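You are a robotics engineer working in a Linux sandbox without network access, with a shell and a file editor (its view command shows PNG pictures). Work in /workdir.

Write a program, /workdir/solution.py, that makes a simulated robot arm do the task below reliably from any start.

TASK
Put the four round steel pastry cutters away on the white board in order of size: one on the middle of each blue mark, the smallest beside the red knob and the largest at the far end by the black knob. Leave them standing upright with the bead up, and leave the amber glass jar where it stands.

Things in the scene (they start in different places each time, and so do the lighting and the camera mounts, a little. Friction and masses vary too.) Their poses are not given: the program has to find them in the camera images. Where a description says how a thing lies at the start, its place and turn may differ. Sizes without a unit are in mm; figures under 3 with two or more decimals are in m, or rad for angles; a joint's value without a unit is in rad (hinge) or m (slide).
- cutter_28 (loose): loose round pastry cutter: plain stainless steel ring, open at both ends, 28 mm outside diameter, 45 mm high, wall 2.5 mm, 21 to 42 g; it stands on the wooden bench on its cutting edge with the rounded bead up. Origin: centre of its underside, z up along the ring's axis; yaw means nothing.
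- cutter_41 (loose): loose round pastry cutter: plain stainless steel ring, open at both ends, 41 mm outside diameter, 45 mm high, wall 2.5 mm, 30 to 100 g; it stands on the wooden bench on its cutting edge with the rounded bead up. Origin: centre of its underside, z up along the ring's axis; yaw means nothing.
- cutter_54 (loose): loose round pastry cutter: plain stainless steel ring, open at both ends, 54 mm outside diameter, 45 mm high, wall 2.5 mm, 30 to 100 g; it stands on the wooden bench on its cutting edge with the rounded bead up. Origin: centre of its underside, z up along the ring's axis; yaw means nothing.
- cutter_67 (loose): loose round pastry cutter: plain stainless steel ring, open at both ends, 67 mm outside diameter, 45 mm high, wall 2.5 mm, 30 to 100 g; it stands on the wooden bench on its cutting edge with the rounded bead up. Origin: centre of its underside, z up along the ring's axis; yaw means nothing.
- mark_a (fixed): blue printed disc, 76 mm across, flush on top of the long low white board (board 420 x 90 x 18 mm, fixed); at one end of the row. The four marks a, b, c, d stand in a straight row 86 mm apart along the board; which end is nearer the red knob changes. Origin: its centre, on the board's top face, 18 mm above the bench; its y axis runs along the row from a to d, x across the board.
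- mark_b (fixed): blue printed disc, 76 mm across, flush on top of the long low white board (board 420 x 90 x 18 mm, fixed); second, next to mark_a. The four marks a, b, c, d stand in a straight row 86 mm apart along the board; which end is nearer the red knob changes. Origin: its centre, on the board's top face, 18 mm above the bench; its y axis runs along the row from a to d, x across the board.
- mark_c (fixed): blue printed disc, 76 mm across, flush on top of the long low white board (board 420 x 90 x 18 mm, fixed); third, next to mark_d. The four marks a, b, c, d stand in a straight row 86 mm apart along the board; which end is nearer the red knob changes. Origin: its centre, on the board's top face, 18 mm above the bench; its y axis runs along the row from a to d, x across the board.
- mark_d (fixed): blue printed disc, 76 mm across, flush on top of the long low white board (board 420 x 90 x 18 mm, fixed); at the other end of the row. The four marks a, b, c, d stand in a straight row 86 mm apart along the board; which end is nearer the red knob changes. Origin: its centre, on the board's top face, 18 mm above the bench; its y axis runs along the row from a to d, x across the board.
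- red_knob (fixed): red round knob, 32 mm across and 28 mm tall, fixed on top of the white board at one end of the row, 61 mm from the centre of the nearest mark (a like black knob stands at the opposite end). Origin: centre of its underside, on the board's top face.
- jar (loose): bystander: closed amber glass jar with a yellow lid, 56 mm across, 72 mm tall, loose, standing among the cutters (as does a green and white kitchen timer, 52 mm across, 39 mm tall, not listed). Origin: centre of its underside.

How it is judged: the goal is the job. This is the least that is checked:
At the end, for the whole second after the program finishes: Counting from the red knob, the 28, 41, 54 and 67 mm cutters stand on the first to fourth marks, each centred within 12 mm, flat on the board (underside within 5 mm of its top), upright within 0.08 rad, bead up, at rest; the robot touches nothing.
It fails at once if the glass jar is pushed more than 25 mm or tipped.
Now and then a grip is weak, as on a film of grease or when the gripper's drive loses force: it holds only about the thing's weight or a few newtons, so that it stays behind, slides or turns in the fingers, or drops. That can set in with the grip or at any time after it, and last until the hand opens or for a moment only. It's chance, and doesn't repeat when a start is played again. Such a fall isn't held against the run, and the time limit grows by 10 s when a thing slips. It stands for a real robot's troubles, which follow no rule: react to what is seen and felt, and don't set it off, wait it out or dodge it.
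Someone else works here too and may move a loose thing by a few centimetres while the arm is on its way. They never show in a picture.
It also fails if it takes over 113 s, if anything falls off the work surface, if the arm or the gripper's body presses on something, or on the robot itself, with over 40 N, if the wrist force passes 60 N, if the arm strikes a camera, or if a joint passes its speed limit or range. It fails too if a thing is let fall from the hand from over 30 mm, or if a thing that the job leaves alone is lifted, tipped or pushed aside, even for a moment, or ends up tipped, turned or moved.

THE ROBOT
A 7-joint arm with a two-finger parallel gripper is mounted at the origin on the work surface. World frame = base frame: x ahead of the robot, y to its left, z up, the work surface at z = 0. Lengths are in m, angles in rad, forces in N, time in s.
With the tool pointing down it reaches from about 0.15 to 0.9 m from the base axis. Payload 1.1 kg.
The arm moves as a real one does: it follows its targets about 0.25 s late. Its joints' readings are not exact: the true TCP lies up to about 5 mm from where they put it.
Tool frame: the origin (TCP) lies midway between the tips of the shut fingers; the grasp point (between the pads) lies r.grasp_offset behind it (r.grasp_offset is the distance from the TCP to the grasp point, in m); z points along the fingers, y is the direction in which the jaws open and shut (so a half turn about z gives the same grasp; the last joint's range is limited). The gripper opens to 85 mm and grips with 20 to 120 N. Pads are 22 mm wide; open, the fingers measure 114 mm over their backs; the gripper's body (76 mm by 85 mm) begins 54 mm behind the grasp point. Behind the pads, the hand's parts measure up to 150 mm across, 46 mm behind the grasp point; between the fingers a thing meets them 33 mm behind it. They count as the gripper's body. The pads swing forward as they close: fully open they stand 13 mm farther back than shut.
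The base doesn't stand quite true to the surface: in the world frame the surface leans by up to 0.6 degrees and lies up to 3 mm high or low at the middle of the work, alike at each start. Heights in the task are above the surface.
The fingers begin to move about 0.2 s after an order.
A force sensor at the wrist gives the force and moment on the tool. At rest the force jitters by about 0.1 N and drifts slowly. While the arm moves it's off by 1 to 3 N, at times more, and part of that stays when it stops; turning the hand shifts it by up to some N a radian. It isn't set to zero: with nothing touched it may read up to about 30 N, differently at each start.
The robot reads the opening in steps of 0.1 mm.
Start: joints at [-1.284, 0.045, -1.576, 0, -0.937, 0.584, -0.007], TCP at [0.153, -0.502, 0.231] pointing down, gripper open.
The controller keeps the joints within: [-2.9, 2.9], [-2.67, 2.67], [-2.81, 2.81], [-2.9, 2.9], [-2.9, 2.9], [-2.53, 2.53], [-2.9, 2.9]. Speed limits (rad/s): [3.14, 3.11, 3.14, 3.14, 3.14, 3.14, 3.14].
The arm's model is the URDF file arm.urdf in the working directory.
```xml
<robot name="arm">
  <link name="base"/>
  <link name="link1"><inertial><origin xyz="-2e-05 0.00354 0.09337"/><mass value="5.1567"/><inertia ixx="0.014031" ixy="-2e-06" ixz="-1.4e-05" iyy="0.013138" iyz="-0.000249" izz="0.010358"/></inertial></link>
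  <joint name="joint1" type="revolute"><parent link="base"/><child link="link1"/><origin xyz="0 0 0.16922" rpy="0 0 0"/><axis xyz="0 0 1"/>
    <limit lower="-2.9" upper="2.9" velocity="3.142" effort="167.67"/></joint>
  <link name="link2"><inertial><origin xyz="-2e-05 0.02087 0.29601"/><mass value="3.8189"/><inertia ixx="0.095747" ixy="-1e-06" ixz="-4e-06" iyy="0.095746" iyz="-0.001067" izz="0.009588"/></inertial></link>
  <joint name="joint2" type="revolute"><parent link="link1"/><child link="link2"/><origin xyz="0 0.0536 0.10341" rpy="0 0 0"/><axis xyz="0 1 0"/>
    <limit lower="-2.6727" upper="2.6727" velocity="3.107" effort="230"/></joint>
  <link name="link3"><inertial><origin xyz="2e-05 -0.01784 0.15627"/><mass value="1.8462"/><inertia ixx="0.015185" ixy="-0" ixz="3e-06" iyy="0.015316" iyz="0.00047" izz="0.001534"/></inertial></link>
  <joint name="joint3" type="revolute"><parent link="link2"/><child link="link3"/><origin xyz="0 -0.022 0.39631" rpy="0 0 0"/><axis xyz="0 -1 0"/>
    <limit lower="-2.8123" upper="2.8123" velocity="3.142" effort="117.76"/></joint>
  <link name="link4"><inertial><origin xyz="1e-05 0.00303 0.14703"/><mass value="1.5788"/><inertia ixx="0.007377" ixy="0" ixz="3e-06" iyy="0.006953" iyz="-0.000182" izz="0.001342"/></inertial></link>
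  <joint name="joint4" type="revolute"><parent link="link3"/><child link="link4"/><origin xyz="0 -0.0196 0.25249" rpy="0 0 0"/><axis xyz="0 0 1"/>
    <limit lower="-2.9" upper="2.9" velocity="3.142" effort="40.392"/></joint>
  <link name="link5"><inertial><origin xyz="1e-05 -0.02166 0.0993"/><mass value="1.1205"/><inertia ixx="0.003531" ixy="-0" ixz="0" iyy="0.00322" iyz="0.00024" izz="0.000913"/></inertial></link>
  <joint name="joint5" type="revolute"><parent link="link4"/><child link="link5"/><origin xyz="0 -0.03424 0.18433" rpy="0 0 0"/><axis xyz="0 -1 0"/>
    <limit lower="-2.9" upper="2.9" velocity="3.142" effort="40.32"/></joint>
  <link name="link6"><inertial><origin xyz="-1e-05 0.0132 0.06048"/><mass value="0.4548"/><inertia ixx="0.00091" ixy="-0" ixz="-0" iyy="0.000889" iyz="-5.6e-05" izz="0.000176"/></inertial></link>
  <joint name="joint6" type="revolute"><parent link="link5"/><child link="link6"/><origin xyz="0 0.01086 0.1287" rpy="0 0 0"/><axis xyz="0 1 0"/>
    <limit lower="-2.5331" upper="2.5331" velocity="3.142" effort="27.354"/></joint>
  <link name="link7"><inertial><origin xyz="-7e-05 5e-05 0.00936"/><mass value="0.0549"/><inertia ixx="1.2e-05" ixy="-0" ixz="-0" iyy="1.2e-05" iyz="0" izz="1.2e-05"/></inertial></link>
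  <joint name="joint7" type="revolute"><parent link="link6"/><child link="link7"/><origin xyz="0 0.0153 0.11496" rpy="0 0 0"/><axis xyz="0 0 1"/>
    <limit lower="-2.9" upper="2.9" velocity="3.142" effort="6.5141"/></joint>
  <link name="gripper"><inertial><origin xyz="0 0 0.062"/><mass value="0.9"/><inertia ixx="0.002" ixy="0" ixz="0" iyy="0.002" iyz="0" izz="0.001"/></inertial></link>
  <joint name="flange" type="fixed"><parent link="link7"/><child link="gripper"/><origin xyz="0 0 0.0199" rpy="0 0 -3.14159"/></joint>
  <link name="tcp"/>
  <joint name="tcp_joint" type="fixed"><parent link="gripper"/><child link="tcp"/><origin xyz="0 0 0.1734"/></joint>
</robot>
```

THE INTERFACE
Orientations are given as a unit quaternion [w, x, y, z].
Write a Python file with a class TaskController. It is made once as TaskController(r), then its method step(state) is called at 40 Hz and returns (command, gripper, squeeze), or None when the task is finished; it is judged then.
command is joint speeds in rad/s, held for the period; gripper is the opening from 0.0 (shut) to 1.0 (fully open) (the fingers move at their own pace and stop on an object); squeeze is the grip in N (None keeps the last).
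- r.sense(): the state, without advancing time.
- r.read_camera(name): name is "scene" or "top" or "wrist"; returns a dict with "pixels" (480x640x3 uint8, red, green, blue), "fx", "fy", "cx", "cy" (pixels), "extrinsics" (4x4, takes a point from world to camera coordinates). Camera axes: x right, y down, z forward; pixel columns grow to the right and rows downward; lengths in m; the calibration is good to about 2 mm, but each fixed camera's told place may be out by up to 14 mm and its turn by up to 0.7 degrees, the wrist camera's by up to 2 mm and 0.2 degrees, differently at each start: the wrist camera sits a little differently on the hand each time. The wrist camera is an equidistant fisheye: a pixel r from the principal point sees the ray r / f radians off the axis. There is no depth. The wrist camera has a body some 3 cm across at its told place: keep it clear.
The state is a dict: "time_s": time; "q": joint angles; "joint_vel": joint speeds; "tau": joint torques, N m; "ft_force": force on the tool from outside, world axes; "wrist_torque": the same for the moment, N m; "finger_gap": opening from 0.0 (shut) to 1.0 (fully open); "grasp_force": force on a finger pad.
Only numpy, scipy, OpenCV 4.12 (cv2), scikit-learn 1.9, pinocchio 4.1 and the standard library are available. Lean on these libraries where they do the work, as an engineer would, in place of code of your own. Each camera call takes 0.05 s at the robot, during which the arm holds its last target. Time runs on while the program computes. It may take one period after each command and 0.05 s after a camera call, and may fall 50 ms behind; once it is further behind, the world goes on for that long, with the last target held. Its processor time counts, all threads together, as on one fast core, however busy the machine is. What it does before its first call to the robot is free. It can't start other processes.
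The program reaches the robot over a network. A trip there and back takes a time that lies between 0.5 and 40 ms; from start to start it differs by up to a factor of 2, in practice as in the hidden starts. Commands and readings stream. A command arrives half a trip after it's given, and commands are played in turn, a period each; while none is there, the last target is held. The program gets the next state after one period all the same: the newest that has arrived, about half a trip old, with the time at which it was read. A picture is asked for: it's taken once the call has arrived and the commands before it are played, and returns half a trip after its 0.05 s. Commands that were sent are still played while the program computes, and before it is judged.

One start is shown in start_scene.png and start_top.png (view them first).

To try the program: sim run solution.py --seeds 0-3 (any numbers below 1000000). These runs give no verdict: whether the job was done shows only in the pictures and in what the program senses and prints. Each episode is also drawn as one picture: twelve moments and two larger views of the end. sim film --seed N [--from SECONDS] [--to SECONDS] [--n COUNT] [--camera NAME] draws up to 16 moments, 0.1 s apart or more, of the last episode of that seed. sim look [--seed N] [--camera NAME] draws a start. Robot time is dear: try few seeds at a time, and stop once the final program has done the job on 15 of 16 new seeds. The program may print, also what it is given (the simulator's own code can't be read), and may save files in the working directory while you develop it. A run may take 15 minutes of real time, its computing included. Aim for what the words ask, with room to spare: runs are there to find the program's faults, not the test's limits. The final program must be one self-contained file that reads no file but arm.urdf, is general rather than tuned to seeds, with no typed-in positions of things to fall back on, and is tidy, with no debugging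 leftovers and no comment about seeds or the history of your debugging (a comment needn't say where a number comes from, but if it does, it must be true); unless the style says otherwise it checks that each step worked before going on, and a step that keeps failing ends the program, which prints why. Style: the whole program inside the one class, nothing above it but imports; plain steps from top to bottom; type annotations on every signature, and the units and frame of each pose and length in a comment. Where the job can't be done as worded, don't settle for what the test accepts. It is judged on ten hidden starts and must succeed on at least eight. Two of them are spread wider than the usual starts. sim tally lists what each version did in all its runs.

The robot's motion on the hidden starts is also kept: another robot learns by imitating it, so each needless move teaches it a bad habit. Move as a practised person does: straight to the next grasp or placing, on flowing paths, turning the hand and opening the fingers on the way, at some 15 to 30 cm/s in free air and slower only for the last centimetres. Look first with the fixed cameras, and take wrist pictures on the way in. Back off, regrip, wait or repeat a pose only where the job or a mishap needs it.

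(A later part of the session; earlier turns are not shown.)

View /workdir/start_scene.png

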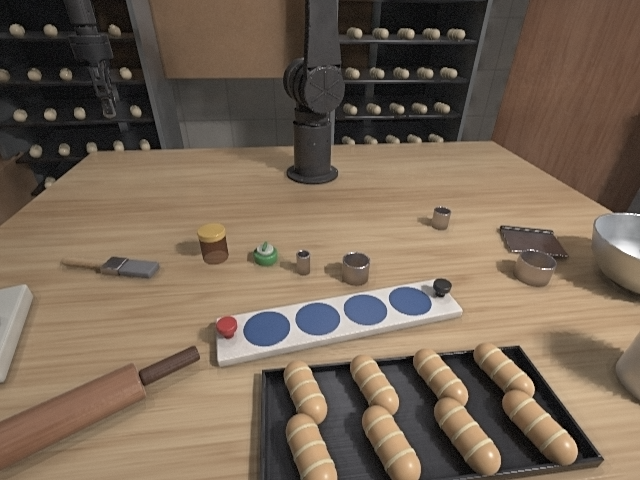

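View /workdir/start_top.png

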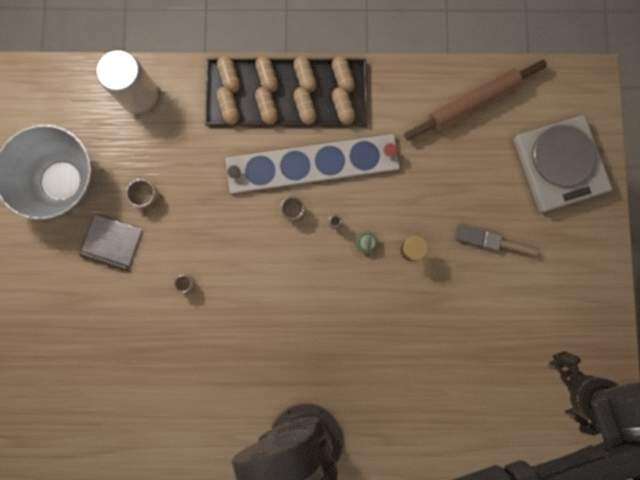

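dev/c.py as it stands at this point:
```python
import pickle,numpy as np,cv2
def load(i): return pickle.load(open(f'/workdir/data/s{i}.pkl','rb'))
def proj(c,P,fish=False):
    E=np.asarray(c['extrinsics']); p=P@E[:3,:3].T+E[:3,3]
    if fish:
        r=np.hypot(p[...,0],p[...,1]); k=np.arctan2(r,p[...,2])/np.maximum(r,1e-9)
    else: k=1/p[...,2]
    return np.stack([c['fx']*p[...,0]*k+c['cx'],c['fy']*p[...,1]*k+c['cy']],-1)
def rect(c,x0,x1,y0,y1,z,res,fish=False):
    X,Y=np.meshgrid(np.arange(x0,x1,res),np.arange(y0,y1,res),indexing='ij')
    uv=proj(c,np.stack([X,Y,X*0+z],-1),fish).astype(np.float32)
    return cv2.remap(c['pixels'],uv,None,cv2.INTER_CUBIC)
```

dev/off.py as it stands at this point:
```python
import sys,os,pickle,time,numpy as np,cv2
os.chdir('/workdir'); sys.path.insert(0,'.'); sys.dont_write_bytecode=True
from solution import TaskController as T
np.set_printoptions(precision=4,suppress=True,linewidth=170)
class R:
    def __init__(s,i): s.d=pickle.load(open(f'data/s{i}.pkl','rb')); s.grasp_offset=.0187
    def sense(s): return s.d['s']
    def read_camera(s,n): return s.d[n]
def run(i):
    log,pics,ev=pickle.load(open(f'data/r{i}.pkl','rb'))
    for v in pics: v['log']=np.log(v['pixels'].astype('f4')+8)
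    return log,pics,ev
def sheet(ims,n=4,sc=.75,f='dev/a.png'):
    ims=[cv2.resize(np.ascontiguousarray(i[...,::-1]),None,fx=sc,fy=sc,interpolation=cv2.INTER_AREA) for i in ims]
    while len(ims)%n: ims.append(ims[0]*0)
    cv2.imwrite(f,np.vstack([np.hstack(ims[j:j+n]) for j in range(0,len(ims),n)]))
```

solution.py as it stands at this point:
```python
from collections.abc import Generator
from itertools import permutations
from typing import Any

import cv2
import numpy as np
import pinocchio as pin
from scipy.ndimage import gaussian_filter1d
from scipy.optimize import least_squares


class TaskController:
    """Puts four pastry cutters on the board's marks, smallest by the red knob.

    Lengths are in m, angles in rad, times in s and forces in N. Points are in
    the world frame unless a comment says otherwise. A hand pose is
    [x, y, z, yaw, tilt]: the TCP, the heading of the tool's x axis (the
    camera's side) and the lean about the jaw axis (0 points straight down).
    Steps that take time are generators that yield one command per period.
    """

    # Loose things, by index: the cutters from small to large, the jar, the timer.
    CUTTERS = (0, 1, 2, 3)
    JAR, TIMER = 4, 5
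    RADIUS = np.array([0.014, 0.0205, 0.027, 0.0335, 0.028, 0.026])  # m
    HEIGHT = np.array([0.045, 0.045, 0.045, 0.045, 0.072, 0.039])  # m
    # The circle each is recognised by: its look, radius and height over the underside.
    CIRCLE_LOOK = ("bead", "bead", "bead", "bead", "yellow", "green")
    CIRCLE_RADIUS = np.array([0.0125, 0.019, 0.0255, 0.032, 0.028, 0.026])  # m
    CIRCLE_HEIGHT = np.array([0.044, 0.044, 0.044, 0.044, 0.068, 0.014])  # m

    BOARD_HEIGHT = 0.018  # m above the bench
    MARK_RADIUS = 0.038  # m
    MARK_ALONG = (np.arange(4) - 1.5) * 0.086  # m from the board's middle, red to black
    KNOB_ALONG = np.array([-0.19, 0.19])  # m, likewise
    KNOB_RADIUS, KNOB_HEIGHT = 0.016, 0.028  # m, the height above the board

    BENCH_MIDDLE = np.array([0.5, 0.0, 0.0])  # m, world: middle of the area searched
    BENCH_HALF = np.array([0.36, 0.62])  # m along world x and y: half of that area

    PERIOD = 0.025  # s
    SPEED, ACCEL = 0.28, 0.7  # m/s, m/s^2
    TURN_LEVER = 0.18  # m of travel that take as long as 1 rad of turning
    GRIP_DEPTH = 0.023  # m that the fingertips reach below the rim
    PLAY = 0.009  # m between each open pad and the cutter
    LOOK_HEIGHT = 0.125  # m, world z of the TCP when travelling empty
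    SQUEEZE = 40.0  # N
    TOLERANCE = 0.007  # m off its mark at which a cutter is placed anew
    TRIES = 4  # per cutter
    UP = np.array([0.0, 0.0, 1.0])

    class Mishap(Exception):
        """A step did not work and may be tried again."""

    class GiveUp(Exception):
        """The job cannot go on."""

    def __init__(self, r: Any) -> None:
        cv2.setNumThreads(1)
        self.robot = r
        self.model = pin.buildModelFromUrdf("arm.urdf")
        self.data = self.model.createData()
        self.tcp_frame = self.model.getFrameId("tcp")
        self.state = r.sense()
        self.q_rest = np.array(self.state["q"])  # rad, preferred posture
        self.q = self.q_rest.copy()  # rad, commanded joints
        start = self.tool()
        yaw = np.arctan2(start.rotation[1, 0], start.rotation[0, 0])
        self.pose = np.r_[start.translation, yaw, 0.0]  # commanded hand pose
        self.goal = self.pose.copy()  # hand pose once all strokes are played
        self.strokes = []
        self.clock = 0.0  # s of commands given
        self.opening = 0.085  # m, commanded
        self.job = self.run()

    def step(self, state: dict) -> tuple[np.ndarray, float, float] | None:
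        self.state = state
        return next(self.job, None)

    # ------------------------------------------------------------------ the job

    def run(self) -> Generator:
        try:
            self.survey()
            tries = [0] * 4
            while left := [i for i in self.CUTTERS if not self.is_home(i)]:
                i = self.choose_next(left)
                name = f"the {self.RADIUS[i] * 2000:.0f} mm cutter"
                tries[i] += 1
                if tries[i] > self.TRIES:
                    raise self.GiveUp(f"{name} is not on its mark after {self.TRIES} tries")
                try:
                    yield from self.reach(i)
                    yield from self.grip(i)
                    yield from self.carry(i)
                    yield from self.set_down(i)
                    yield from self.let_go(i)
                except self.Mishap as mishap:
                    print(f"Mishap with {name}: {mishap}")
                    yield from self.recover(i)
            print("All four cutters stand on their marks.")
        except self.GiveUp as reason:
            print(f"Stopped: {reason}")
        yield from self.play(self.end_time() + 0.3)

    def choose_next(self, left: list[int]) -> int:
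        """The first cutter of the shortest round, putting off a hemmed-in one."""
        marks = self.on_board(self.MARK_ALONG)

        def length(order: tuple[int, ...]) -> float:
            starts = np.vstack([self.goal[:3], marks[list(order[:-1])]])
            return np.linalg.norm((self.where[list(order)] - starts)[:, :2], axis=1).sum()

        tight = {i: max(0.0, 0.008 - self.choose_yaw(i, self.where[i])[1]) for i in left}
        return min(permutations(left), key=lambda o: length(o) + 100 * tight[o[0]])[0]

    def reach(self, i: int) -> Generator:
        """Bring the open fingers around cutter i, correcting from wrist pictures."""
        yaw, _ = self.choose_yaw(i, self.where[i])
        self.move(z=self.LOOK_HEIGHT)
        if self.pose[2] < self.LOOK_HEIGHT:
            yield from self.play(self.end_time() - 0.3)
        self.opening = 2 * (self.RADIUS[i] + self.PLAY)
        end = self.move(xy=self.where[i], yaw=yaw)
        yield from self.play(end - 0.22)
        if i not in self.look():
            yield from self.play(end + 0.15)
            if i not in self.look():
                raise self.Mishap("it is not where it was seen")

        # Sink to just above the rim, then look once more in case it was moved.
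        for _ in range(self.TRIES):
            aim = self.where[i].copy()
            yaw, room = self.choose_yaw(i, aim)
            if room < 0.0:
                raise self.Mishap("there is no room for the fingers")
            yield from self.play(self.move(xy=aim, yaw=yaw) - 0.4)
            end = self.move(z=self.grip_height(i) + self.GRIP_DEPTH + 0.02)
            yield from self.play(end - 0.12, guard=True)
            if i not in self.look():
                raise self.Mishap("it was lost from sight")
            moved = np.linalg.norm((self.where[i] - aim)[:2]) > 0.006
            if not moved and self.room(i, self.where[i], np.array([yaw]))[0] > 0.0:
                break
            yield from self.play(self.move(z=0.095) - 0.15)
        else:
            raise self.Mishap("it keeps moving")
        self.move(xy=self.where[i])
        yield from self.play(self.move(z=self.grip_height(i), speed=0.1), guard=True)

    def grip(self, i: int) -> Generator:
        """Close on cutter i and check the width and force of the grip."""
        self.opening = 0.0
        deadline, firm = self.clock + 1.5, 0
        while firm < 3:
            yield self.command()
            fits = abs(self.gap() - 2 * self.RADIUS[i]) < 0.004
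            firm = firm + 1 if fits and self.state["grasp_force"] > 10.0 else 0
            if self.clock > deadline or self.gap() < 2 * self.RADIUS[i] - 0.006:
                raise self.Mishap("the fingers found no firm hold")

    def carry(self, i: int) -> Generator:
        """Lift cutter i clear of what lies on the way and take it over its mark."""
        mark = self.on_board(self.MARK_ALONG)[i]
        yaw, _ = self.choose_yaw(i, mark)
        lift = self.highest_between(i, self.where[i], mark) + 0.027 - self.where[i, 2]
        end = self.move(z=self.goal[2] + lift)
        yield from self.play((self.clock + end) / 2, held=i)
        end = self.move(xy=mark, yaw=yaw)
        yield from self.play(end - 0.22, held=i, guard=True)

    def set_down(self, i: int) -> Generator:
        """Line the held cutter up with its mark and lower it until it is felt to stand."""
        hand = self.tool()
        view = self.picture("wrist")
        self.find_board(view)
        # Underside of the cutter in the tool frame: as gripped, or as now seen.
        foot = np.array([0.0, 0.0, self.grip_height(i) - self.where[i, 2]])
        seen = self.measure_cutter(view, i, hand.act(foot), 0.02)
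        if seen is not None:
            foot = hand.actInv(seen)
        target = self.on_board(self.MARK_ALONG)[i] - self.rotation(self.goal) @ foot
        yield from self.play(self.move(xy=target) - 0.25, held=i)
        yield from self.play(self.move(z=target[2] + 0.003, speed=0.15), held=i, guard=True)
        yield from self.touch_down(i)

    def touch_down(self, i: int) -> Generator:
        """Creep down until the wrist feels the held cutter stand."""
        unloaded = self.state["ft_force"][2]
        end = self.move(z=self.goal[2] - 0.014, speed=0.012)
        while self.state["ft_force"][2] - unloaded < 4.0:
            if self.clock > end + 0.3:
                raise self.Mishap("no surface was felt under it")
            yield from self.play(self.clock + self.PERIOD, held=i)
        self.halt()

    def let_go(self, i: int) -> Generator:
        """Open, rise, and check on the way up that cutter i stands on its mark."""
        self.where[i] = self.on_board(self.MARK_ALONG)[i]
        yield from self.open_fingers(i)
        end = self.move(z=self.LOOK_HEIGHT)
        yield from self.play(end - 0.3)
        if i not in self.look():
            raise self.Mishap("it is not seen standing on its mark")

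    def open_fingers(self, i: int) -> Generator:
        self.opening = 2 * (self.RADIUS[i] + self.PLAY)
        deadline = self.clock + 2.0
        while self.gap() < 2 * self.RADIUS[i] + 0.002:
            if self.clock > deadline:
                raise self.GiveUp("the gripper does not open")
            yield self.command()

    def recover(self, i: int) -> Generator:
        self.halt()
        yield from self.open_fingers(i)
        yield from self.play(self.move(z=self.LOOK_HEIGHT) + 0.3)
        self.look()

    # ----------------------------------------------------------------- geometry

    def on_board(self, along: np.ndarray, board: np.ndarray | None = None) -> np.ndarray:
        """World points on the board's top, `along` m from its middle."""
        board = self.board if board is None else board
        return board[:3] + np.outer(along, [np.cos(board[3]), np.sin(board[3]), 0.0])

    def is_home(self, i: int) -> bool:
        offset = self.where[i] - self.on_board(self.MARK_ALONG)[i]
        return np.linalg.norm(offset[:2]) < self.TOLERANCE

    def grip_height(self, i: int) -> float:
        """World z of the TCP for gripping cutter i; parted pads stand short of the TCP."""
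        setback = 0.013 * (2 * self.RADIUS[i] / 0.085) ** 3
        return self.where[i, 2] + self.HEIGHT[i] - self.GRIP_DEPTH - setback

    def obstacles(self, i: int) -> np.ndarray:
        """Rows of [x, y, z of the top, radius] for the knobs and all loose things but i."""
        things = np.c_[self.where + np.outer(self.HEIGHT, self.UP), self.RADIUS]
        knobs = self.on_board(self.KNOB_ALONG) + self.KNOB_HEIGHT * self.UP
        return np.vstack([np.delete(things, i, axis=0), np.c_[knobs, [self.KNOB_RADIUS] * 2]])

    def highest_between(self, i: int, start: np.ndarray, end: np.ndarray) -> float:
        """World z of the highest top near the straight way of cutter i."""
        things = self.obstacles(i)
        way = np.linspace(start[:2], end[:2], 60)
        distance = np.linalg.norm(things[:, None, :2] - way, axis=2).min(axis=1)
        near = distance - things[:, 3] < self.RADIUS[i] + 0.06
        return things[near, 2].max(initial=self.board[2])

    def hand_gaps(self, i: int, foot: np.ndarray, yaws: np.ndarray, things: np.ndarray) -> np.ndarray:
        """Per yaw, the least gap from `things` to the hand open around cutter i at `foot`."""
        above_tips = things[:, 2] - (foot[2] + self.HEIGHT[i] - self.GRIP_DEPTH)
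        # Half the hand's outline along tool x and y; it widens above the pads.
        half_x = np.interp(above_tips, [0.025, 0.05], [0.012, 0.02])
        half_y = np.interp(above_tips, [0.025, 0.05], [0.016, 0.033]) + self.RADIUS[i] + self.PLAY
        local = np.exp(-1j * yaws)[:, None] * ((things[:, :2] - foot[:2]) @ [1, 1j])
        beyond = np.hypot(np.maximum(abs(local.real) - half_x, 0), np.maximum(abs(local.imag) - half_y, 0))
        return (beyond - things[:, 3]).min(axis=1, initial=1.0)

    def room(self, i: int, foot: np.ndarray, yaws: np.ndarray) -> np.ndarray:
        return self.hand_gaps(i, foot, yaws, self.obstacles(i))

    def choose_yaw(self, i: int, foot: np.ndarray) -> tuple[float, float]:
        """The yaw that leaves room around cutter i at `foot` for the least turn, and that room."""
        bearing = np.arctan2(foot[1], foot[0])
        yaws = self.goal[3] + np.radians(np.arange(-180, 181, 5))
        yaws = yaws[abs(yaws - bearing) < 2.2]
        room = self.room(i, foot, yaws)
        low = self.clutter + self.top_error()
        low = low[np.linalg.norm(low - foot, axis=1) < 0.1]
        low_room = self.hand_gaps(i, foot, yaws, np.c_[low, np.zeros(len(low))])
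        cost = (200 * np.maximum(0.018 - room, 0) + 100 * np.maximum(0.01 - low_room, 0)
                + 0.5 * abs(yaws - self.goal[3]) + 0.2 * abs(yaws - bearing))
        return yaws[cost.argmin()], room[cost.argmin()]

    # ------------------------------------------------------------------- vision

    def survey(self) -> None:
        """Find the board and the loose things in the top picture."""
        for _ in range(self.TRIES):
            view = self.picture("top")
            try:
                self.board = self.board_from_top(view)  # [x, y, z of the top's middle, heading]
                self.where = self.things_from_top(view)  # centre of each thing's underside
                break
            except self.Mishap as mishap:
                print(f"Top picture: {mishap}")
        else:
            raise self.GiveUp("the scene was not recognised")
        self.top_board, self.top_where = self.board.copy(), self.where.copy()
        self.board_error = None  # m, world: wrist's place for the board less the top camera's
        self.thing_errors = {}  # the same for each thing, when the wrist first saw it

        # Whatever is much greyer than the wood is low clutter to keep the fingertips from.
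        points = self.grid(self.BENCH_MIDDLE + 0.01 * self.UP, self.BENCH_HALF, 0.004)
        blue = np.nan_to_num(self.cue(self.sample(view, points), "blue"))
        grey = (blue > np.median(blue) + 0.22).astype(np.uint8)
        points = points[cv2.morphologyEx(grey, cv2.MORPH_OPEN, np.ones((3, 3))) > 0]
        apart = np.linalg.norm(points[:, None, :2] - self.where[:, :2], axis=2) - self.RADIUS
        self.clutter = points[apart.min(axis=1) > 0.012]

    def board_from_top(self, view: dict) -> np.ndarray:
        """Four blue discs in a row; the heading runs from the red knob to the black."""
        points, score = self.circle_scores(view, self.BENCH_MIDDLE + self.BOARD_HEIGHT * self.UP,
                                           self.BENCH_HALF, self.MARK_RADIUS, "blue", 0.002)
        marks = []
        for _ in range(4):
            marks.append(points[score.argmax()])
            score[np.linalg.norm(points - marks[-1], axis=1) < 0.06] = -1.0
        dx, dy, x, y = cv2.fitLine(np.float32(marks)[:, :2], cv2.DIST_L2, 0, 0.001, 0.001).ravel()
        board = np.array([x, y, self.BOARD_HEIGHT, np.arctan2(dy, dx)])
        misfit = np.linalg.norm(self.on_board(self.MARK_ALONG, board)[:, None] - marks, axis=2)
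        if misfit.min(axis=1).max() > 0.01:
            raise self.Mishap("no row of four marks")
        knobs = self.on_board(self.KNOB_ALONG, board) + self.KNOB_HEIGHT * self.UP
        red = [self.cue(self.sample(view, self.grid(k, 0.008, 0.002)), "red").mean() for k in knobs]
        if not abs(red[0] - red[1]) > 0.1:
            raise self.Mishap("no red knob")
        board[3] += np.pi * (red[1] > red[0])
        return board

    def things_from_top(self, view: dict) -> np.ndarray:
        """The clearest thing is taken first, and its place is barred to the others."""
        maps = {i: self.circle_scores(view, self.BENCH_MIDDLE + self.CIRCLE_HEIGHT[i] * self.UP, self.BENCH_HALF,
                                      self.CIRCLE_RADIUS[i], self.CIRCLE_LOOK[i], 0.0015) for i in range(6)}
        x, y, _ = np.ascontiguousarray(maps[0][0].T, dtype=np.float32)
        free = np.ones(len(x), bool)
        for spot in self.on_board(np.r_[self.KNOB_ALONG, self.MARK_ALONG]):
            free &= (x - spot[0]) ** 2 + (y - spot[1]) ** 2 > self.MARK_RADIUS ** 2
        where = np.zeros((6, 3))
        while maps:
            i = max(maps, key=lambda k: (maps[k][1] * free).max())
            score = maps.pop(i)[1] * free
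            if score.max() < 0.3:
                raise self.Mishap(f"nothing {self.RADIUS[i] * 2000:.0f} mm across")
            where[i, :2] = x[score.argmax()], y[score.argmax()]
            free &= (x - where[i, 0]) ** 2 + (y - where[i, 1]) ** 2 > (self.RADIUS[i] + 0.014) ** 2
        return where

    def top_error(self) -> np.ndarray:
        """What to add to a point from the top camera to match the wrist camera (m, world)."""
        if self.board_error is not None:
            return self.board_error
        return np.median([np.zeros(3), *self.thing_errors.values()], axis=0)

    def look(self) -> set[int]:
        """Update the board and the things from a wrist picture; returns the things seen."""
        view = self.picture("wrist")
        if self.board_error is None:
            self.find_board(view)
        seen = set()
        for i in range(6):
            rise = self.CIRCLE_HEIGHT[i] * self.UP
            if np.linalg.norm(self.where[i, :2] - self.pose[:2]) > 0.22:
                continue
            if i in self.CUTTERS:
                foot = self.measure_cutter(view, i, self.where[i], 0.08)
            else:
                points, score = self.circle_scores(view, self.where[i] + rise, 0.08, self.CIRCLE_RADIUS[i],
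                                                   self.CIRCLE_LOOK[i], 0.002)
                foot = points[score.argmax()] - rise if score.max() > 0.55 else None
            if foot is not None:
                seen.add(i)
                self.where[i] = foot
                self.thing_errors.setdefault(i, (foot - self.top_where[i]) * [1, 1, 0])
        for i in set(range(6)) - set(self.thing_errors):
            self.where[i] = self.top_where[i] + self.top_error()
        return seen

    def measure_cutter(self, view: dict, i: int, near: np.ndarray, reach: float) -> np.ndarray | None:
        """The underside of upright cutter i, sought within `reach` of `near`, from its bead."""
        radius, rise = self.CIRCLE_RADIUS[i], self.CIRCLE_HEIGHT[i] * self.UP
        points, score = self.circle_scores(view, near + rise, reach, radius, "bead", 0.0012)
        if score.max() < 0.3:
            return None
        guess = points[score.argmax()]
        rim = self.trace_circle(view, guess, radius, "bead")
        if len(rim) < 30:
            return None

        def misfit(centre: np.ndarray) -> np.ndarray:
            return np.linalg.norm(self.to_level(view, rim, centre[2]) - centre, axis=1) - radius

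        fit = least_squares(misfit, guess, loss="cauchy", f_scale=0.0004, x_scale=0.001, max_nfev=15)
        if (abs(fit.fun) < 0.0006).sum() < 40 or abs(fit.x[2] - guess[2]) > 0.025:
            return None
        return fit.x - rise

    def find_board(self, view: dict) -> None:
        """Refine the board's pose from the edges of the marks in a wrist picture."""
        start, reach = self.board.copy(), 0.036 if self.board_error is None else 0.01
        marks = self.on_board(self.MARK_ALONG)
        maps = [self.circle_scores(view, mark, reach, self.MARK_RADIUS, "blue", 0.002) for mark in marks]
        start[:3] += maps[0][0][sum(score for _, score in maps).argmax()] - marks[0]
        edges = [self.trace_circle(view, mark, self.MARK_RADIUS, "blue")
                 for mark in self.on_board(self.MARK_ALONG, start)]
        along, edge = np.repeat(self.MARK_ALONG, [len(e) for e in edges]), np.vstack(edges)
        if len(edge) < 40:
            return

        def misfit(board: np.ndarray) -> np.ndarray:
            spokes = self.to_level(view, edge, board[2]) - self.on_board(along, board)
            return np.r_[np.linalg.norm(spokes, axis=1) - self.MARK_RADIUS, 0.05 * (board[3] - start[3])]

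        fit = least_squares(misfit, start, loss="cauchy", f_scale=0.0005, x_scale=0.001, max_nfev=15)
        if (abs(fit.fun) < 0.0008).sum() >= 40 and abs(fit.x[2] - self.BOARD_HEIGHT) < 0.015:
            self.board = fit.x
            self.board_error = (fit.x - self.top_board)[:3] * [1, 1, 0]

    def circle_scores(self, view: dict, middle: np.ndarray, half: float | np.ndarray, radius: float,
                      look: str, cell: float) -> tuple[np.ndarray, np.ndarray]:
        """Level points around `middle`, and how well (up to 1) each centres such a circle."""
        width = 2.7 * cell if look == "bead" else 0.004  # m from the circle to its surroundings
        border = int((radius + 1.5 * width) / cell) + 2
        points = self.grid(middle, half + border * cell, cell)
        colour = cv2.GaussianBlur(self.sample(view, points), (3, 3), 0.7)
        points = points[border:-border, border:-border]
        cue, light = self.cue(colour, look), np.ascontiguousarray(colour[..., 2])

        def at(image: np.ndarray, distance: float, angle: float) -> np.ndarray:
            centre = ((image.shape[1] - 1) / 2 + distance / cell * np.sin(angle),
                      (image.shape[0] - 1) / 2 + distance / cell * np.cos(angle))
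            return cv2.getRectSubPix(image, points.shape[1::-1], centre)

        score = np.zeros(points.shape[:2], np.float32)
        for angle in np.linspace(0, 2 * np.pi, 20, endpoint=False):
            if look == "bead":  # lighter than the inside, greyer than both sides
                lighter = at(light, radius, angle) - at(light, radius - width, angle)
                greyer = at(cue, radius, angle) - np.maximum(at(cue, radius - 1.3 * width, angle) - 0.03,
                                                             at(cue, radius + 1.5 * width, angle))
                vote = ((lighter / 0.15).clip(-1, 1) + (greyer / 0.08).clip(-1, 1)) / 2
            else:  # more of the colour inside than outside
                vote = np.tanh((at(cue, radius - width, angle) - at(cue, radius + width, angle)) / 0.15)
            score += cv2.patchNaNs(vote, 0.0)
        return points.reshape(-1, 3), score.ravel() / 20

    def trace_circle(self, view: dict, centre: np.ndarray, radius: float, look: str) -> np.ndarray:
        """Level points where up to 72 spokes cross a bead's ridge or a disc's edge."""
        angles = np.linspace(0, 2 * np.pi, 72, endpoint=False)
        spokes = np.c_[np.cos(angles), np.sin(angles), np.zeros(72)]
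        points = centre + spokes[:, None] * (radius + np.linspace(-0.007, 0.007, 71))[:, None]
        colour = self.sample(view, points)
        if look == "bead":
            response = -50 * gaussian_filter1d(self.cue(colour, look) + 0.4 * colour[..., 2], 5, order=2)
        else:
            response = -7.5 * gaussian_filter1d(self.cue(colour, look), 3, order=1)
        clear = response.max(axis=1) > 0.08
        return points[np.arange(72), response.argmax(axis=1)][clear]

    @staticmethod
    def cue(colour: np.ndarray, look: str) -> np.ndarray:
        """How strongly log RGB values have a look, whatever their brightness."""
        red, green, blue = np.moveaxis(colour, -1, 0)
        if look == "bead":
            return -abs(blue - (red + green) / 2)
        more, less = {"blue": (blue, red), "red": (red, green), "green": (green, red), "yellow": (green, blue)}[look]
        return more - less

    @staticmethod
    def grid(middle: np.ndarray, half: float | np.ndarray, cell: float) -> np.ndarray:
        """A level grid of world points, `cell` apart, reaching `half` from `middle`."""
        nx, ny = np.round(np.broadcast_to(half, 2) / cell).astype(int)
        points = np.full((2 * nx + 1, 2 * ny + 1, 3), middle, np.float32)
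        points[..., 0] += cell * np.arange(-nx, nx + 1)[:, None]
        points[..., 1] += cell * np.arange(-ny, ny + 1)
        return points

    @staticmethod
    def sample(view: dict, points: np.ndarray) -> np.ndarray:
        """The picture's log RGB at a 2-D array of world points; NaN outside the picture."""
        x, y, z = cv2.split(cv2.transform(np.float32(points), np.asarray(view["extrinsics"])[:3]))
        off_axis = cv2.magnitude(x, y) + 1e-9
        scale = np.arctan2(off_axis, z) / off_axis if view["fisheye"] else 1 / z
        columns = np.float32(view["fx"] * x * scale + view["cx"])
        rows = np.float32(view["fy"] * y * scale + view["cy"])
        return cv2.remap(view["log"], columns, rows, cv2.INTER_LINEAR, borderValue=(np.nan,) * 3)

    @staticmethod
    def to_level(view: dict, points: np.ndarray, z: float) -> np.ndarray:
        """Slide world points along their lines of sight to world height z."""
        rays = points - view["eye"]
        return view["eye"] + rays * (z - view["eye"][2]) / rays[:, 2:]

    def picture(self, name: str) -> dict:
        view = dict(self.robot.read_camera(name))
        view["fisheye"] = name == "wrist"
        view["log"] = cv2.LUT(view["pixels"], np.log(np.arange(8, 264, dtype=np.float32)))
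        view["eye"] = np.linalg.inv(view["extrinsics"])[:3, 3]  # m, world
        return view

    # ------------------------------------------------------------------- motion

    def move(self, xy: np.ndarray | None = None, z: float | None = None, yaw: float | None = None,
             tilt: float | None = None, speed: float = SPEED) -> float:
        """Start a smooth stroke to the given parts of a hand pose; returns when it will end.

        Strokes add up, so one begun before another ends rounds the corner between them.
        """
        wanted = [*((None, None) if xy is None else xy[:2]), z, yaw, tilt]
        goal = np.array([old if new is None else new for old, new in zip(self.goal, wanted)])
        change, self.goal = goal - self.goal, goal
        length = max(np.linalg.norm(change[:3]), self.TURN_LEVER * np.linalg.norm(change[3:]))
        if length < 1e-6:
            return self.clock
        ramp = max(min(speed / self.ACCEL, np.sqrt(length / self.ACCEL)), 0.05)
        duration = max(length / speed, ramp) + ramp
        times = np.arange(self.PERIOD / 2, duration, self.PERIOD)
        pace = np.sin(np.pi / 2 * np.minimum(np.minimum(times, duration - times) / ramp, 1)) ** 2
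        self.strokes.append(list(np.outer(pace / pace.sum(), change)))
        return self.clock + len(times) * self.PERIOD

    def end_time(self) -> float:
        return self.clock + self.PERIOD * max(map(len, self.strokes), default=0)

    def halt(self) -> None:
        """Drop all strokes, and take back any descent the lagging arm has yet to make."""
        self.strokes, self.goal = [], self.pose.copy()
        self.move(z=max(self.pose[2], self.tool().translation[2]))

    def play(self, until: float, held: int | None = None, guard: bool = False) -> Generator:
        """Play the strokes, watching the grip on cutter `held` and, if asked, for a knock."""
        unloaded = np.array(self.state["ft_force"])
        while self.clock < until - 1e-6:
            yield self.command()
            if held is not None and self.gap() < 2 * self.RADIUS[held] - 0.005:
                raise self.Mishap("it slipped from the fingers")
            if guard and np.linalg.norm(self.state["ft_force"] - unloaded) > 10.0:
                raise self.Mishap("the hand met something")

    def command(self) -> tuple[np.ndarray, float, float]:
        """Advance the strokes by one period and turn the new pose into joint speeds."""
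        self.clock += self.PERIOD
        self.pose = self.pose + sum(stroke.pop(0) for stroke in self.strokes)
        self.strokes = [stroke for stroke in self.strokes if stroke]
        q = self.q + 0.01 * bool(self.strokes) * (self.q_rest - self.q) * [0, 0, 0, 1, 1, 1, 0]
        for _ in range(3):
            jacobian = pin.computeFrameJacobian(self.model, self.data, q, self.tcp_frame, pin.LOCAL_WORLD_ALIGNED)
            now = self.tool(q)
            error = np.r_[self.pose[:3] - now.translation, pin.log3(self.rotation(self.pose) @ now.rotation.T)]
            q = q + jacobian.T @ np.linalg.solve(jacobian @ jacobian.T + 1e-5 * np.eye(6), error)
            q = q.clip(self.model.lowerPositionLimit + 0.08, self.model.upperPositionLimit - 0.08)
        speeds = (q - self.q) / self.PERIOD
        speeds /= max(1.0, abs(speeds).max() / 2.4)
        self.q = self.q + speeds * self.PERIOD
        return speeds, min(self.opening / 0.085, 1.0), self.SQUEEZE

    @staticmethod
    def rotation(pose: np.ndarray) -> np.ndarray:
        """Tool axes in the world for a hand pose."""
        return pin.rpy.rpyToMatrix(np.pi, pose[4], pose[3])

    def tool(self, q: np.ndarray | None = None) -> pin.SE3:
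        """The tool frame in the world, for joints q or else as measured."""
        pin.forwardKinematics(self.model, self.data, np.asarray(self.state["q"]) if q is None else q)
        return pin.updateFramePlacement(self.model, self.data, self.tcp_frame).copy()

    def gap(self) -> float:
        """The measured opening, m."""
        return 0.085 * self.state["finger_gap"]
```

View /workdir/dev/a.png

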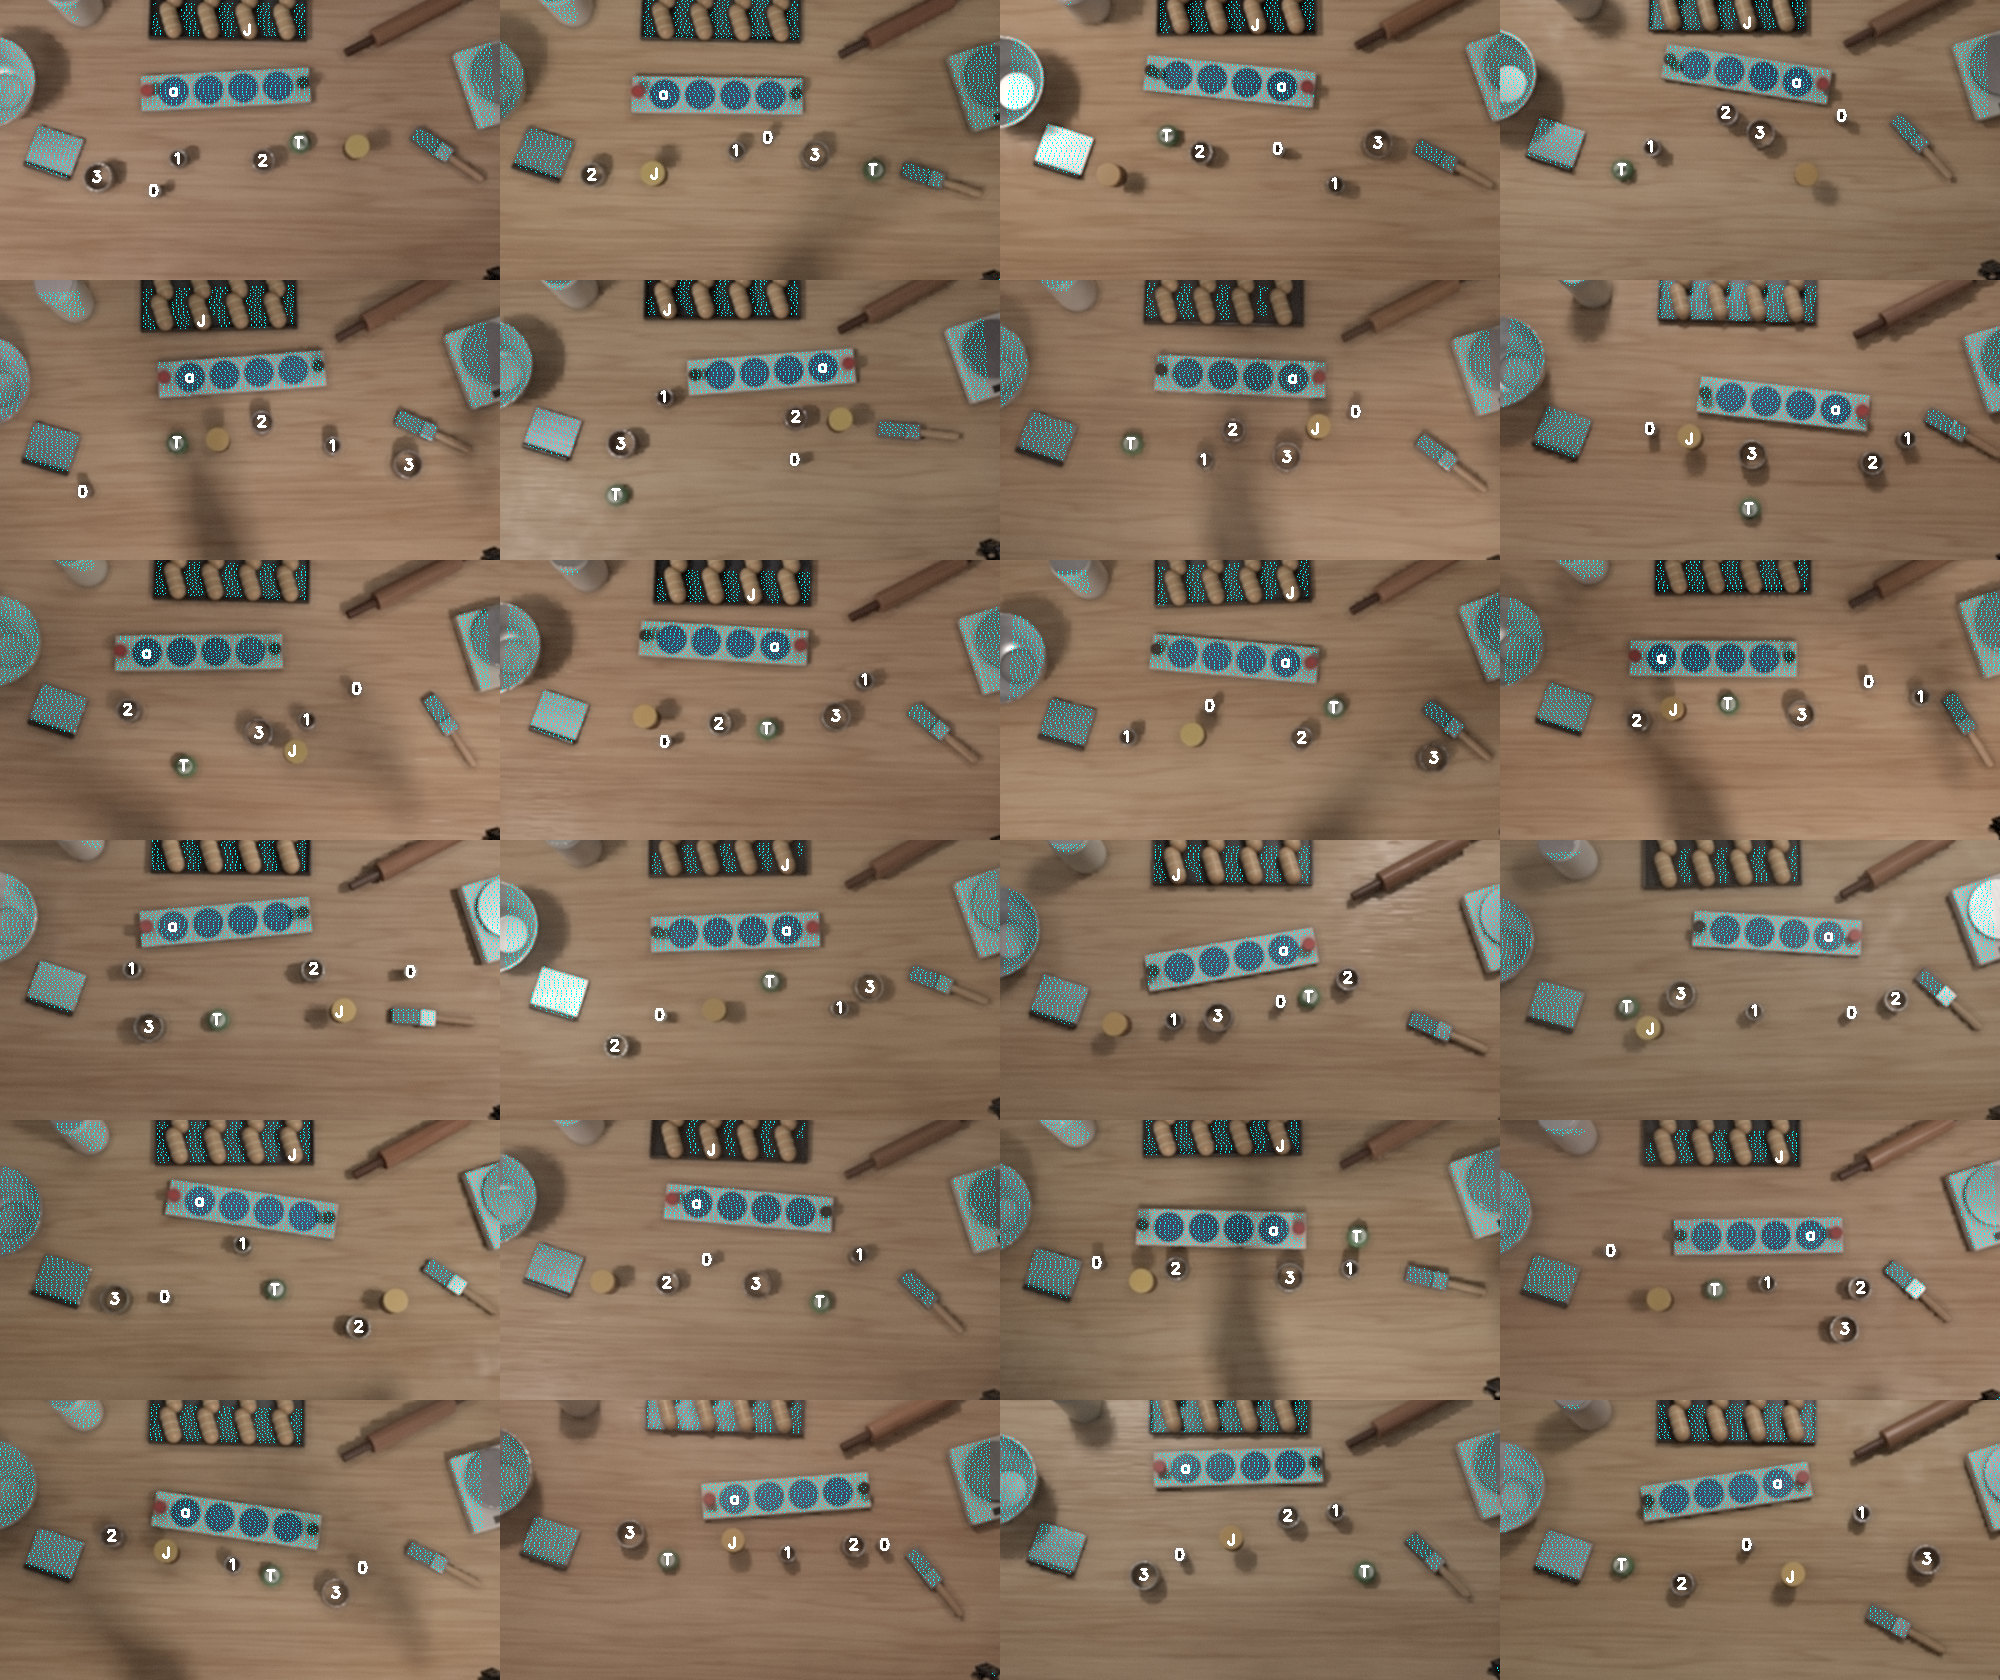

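```bash
cd /workdir; python - <<'E'
s=open('solution.py').read()
s=s.replace('''np.ascontiguousarray(colour[..., 2])
''','''np.ascontiguousarray(colour[..., 2])
        if look != "bead":  # only colour beyond that of the wood counts
            cue = np.maximum(cue, self.cue(view["wood"], look))
''')
s=s.replace('''at(cue, radius + width, angle)) / 0.15)''','''at(cue, radius + width, angle)) / 0.25)''')
s=s.replace('''        view["eye"] =''','''        view["wood"] = np.median(view["log"][:320:8, ::8], axis=(0, 1))
        view["eye"] =''')
open('solution.py','w').write(s)
E
cd dev; python - <<'E'
from c import proj
from off import *
for i in range(24):
    r=R(i);c=T(r);c.survey();v=c.picture('top');o=[]
    for k in(4,5):
        p,s=c.circle_scores(v,c.BENCH_MIDDLE+c.CIRCLE_HEIGHT[k]*c.UP,c.BENCH_HALF,c.CIRCLE_RADIUS[k],c.CIRCLE_LOOK[k],.0015)
        b=p[s.argmax()];s2=s*(np.linalg.norm(p-b,axis=1)>.04);o+=[b[:2],s.max().round(2),s2.max().round(2),p[s2.argmax()][:2]]
        if k==4:o+=[c.sample(v,c.grid(b,.015,.002)).mean((0,1))-v['wood']]
    print(i,*o)
E
```

```text
0 [ 0.482  -0.2595] 0.39 0.26 [0.7715 0.084 ] [ 0.175   0.2096 -0.0327] [ 0.503 -0.135] 0.6 0.27 [0.6365 0.1725]
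1 [0.41  0.204] 0.39 0.19 [ 0.428 -0.3  ] [0.2705 0.2999 0.0736] [ 0.4325 -0.3105] 0.6 0.26 [0.6095 0.21  ]
Top picture: nothing 56 mm across
Top picture: nothing 56 mm across
Top picture: nothing 56 mm across
Top picture: nothing 56 mm across
Traceback (most recent call last):
  File "<stdin>", line 4, in <module>
  File "/workdir/solution.py", line 289, in survey
    raise self.GiveUp("the scene was not recognised")
solution.TaskController.GiveUp: the scene was not recognised
```

```bash
cd /workdir; python - <<'E'
s=open('solution.py').read()
s=s.replace('''        if look != "bead":  # only colour beyond that of the wood counts
            cue = np.maximum(cue, self.cue(view["wood"], look))
''','''        if look != "bead":  # a disc gains nothing from surroundings with less of its colour than wood
            cue = np.maximum(cue, self.cue(view["wood"], look) - 0.02)
''')
s=s.replace('''at(cue, radius + width, angle)) / 0.25)''','''at(cue, radius + width, angle)) / contrast)''')
s=s.replace('''        border = int(''','''        contrast = 0.1 if look == "yellow" else 0.25  # in log colour
        border = int(''')
s=s.replace('''        red, green, blue = np.moveaxis(colour, -1, 0)
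        if look == "bead":
            return -abs(blue - (red + green) / 2)
        more, less = {"blue": (blue, red), "red": (red, green), "green": (green, red), "yellow": (green, blue)}[look]
        return more - less
''','''        weights = {"blue": (-1, 0, 1), "red": (1, -1, 0), "green": (-1, 1, 0),
                   "yellow": (0, 1, -1), "bead": (0.5, 0.5, -1)}
        strength = colour @ np.float32(weights[look])
        return -abs(strength) if look == "bead" else strength
''')
s=s.replace("0.032, 0.028, 0.026])","0.032, 0.029, 0.026])")
open('solution.py','w').write(s)
E
cd dev; cat > jar.py <<'E'
from c import proj
from off import *
for i in range(24):
    r=R(i);c=T(r);v=c.picture('top');o=[]
    for k in(4,5):
        p,s=c.circle_scores(v,c.BENCH_MIDDLE+c.CIRCLE_HEIGHT[k]*c.UP,c.BENCH_HALF,c.CIRCLE_RADIUS[k],c.CIRCLE_LOOK[k],.0015)
        b=p[s.argmax()];s2=s*(np.linalg.norm(p-b,axis=1)>.04);o+=[b[:2],s.max().round(2),s2.max().round(2),p[s2.argmax()][:2]]
        if k==4:o+=[c.sample(v,c.grid(b,.015,.002)).mean((0,1))-v['wood']]
    print(i,*o)
E
python jar.py
```

```text
0 [ 0.4835 -0.2595] 0.75 0.56 [0.7715 0.084 ] [ 0.1778  0.2131 -0.0312] [ 0.503 -0.135] 0.6 0.27 [0.6365 0.1725]
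1 [0.4115 0.2055] 0.75 0.41 [ 0.428 -0.3  ] [0.2769 0.3068 0.0761] [ 0.4325 -0.3105] 0.6 0.26 [0.6095 0.21  ]
2 [ 0.4895 -0.285 ] 0.49 0.49 [0.413  0.3315] [-0.4924 -0.5143 -0.5687] [0.515  0.2175] 0.57 0.24 [ 0.803  -0.0525]
3 [ 0.3965 -0.1605] 0.73 0.53 [ 0.497  -0.0495] [ 0.0984  0.0479 -0.1924] [0.4055 0.2895] 0.6 0.26 [ 0.644  -0.1365]
4 [0.461 0.054] 0.68 0.48 [0.755 0.084] [ 0.1688  0.1522 -0.0593] [0.4655 0.159 ] 0.58 0.26 [0.6335 0.0495]
5 [ 0.4865 -0.2325] 0.78 0.56 [0.764 0.174] [ 0.1909  0.2174 -0.027 ] [0.3185 0.3015] 0.52 0.25 [0.6185 0.06  ]
6 [ 0.4925 -0.1815] 0.67 0.44 [0.446 0.246] [0.2714 0.2628 0.0951] [0.4535 0.258 ] 0.6 0.2 [ 0.434 -0.501]
7 [0.452  0.1395] 0.69 0.55 [ 0.4205 -0.0045] [ 0.1599  0.131  -0.0828] [ 0.2945 -0.0015] 0.61 0.25 [ 0.785  -0.0495]
8 [ 0.377  -0.1215] 0.78 0.51 [0.7655 0.075 ] [ 0.2212  0.2379 -0.0141] [0.338 0.141] 0.64 0.25 [0.791 0.039]
9 [0.4775 0.243 ] 0.75 0.57 [0.779 0.183] [0.251  0.258  0.0402] [ 0.458 -0.039] 0.65 0.28 [ 0.4985 -0.411 ]
10 [0.422  0.1485] 0.74 0.46 [ 0.758  -0.0945] [0.3001 0.3257 0.0944] [ 0.4805 -0.189 ] 0.57 0.26 [ 0.425 -0.471]
11 [0.44  0.186] 0.76 0.41 [0.4565 0.057 ] [ 0.13    0.1196 -0.0887] [0.461 0.06 ] 0.58 0.26 [0.587  0.2265]
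12 [ 0.413 -0.204] 0.77 0.49 [0.764 0.003] [0.266  0.2301 0.003 ] [0.395  0.0855] 0.62 0.23 [ 0.404  -0.4155]
13 [0.4325 0.0885] 0.65 0.46 [ 0.4805 -0.276 ] [ 0.1496  0.135  -0.0369] [ 0.5045 -0.042 ] 0.51 0.24 [ 0.491  -0.4665]
14 [0.404  0.3195] 0.64 0.47 [ 0.4745 -0.123 ] [ 0.1055  0.0435 -0.1608] [ 0.4805 -0.1275] 0.59 0.2 [0.554 0.105]
15 [0.404 0.225] 0.65 0.45 [0.767 0.183] [ 0.189   0.1542 -0.0698] [0.4595 0.294 ] 0.5 0.18 [ 0.4715 -0.486 ]
16 [ 0.3995 -0.33  ] 0.64 0.4 [0.407 0.309] [0.3083 0.2667 0.0759] [ 0.434 -0.063] 0.55 0.22 [ 0.4475 -0.498 ]
17 [0.4205 0.336 ] 0.63 0.48 [0.749  0.0045] [0.2597 0.2391 0.0719] [ 0.3905 -0.1785] 0.57 0.17 [ 0.4445 -0.4005]
18 [0.443 0.237] 0.66 0.49 [ 0.449 -0.102] [0.3778 0.3682 0.0848] [ 0.551 -0.273] 0.6 0.23 [0.584  0.1965]
19 [0.425  0.1965] 0.64 0.6 [ 0.359  -0.2295] [ 0.1391  0.1077 -0.1441] [0.455  0.0765] 0.59 0.26 [ 0.464  -0.4095]
20 [0.4685 0.1695] 0.74 0.43 [0.764 0.168] [ 0.1527  0.1217 -0.1263] [ 0.4235 -0.0825] 0.6 0.23 [ 0.7865 -0.06  ]
21 [0.4895 0.027 ] 0.64 0.37 [0.5045 0.2775] [ 0.1826  0.1489 -0.0182] [0.449  0.1905] 0.47 0.21 [ 0.4235 -0.4665]
22 [0.4775 0.0315] 0.78 0.48 [ 0.3995 -0.2805] [ 0.1611  0.0998 -0.113 ] [ 0.404  -0.2895] 0.62 0.24 [0.7805 0.039 ]
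23 [ 0.4205 -0.0975] 0.65 0.35 [0.4445 0.2985] [ 0.2171  0.1813 -0.0291] [0.452 0.312] 0.6 0.22 [0.641  0.1065]
```

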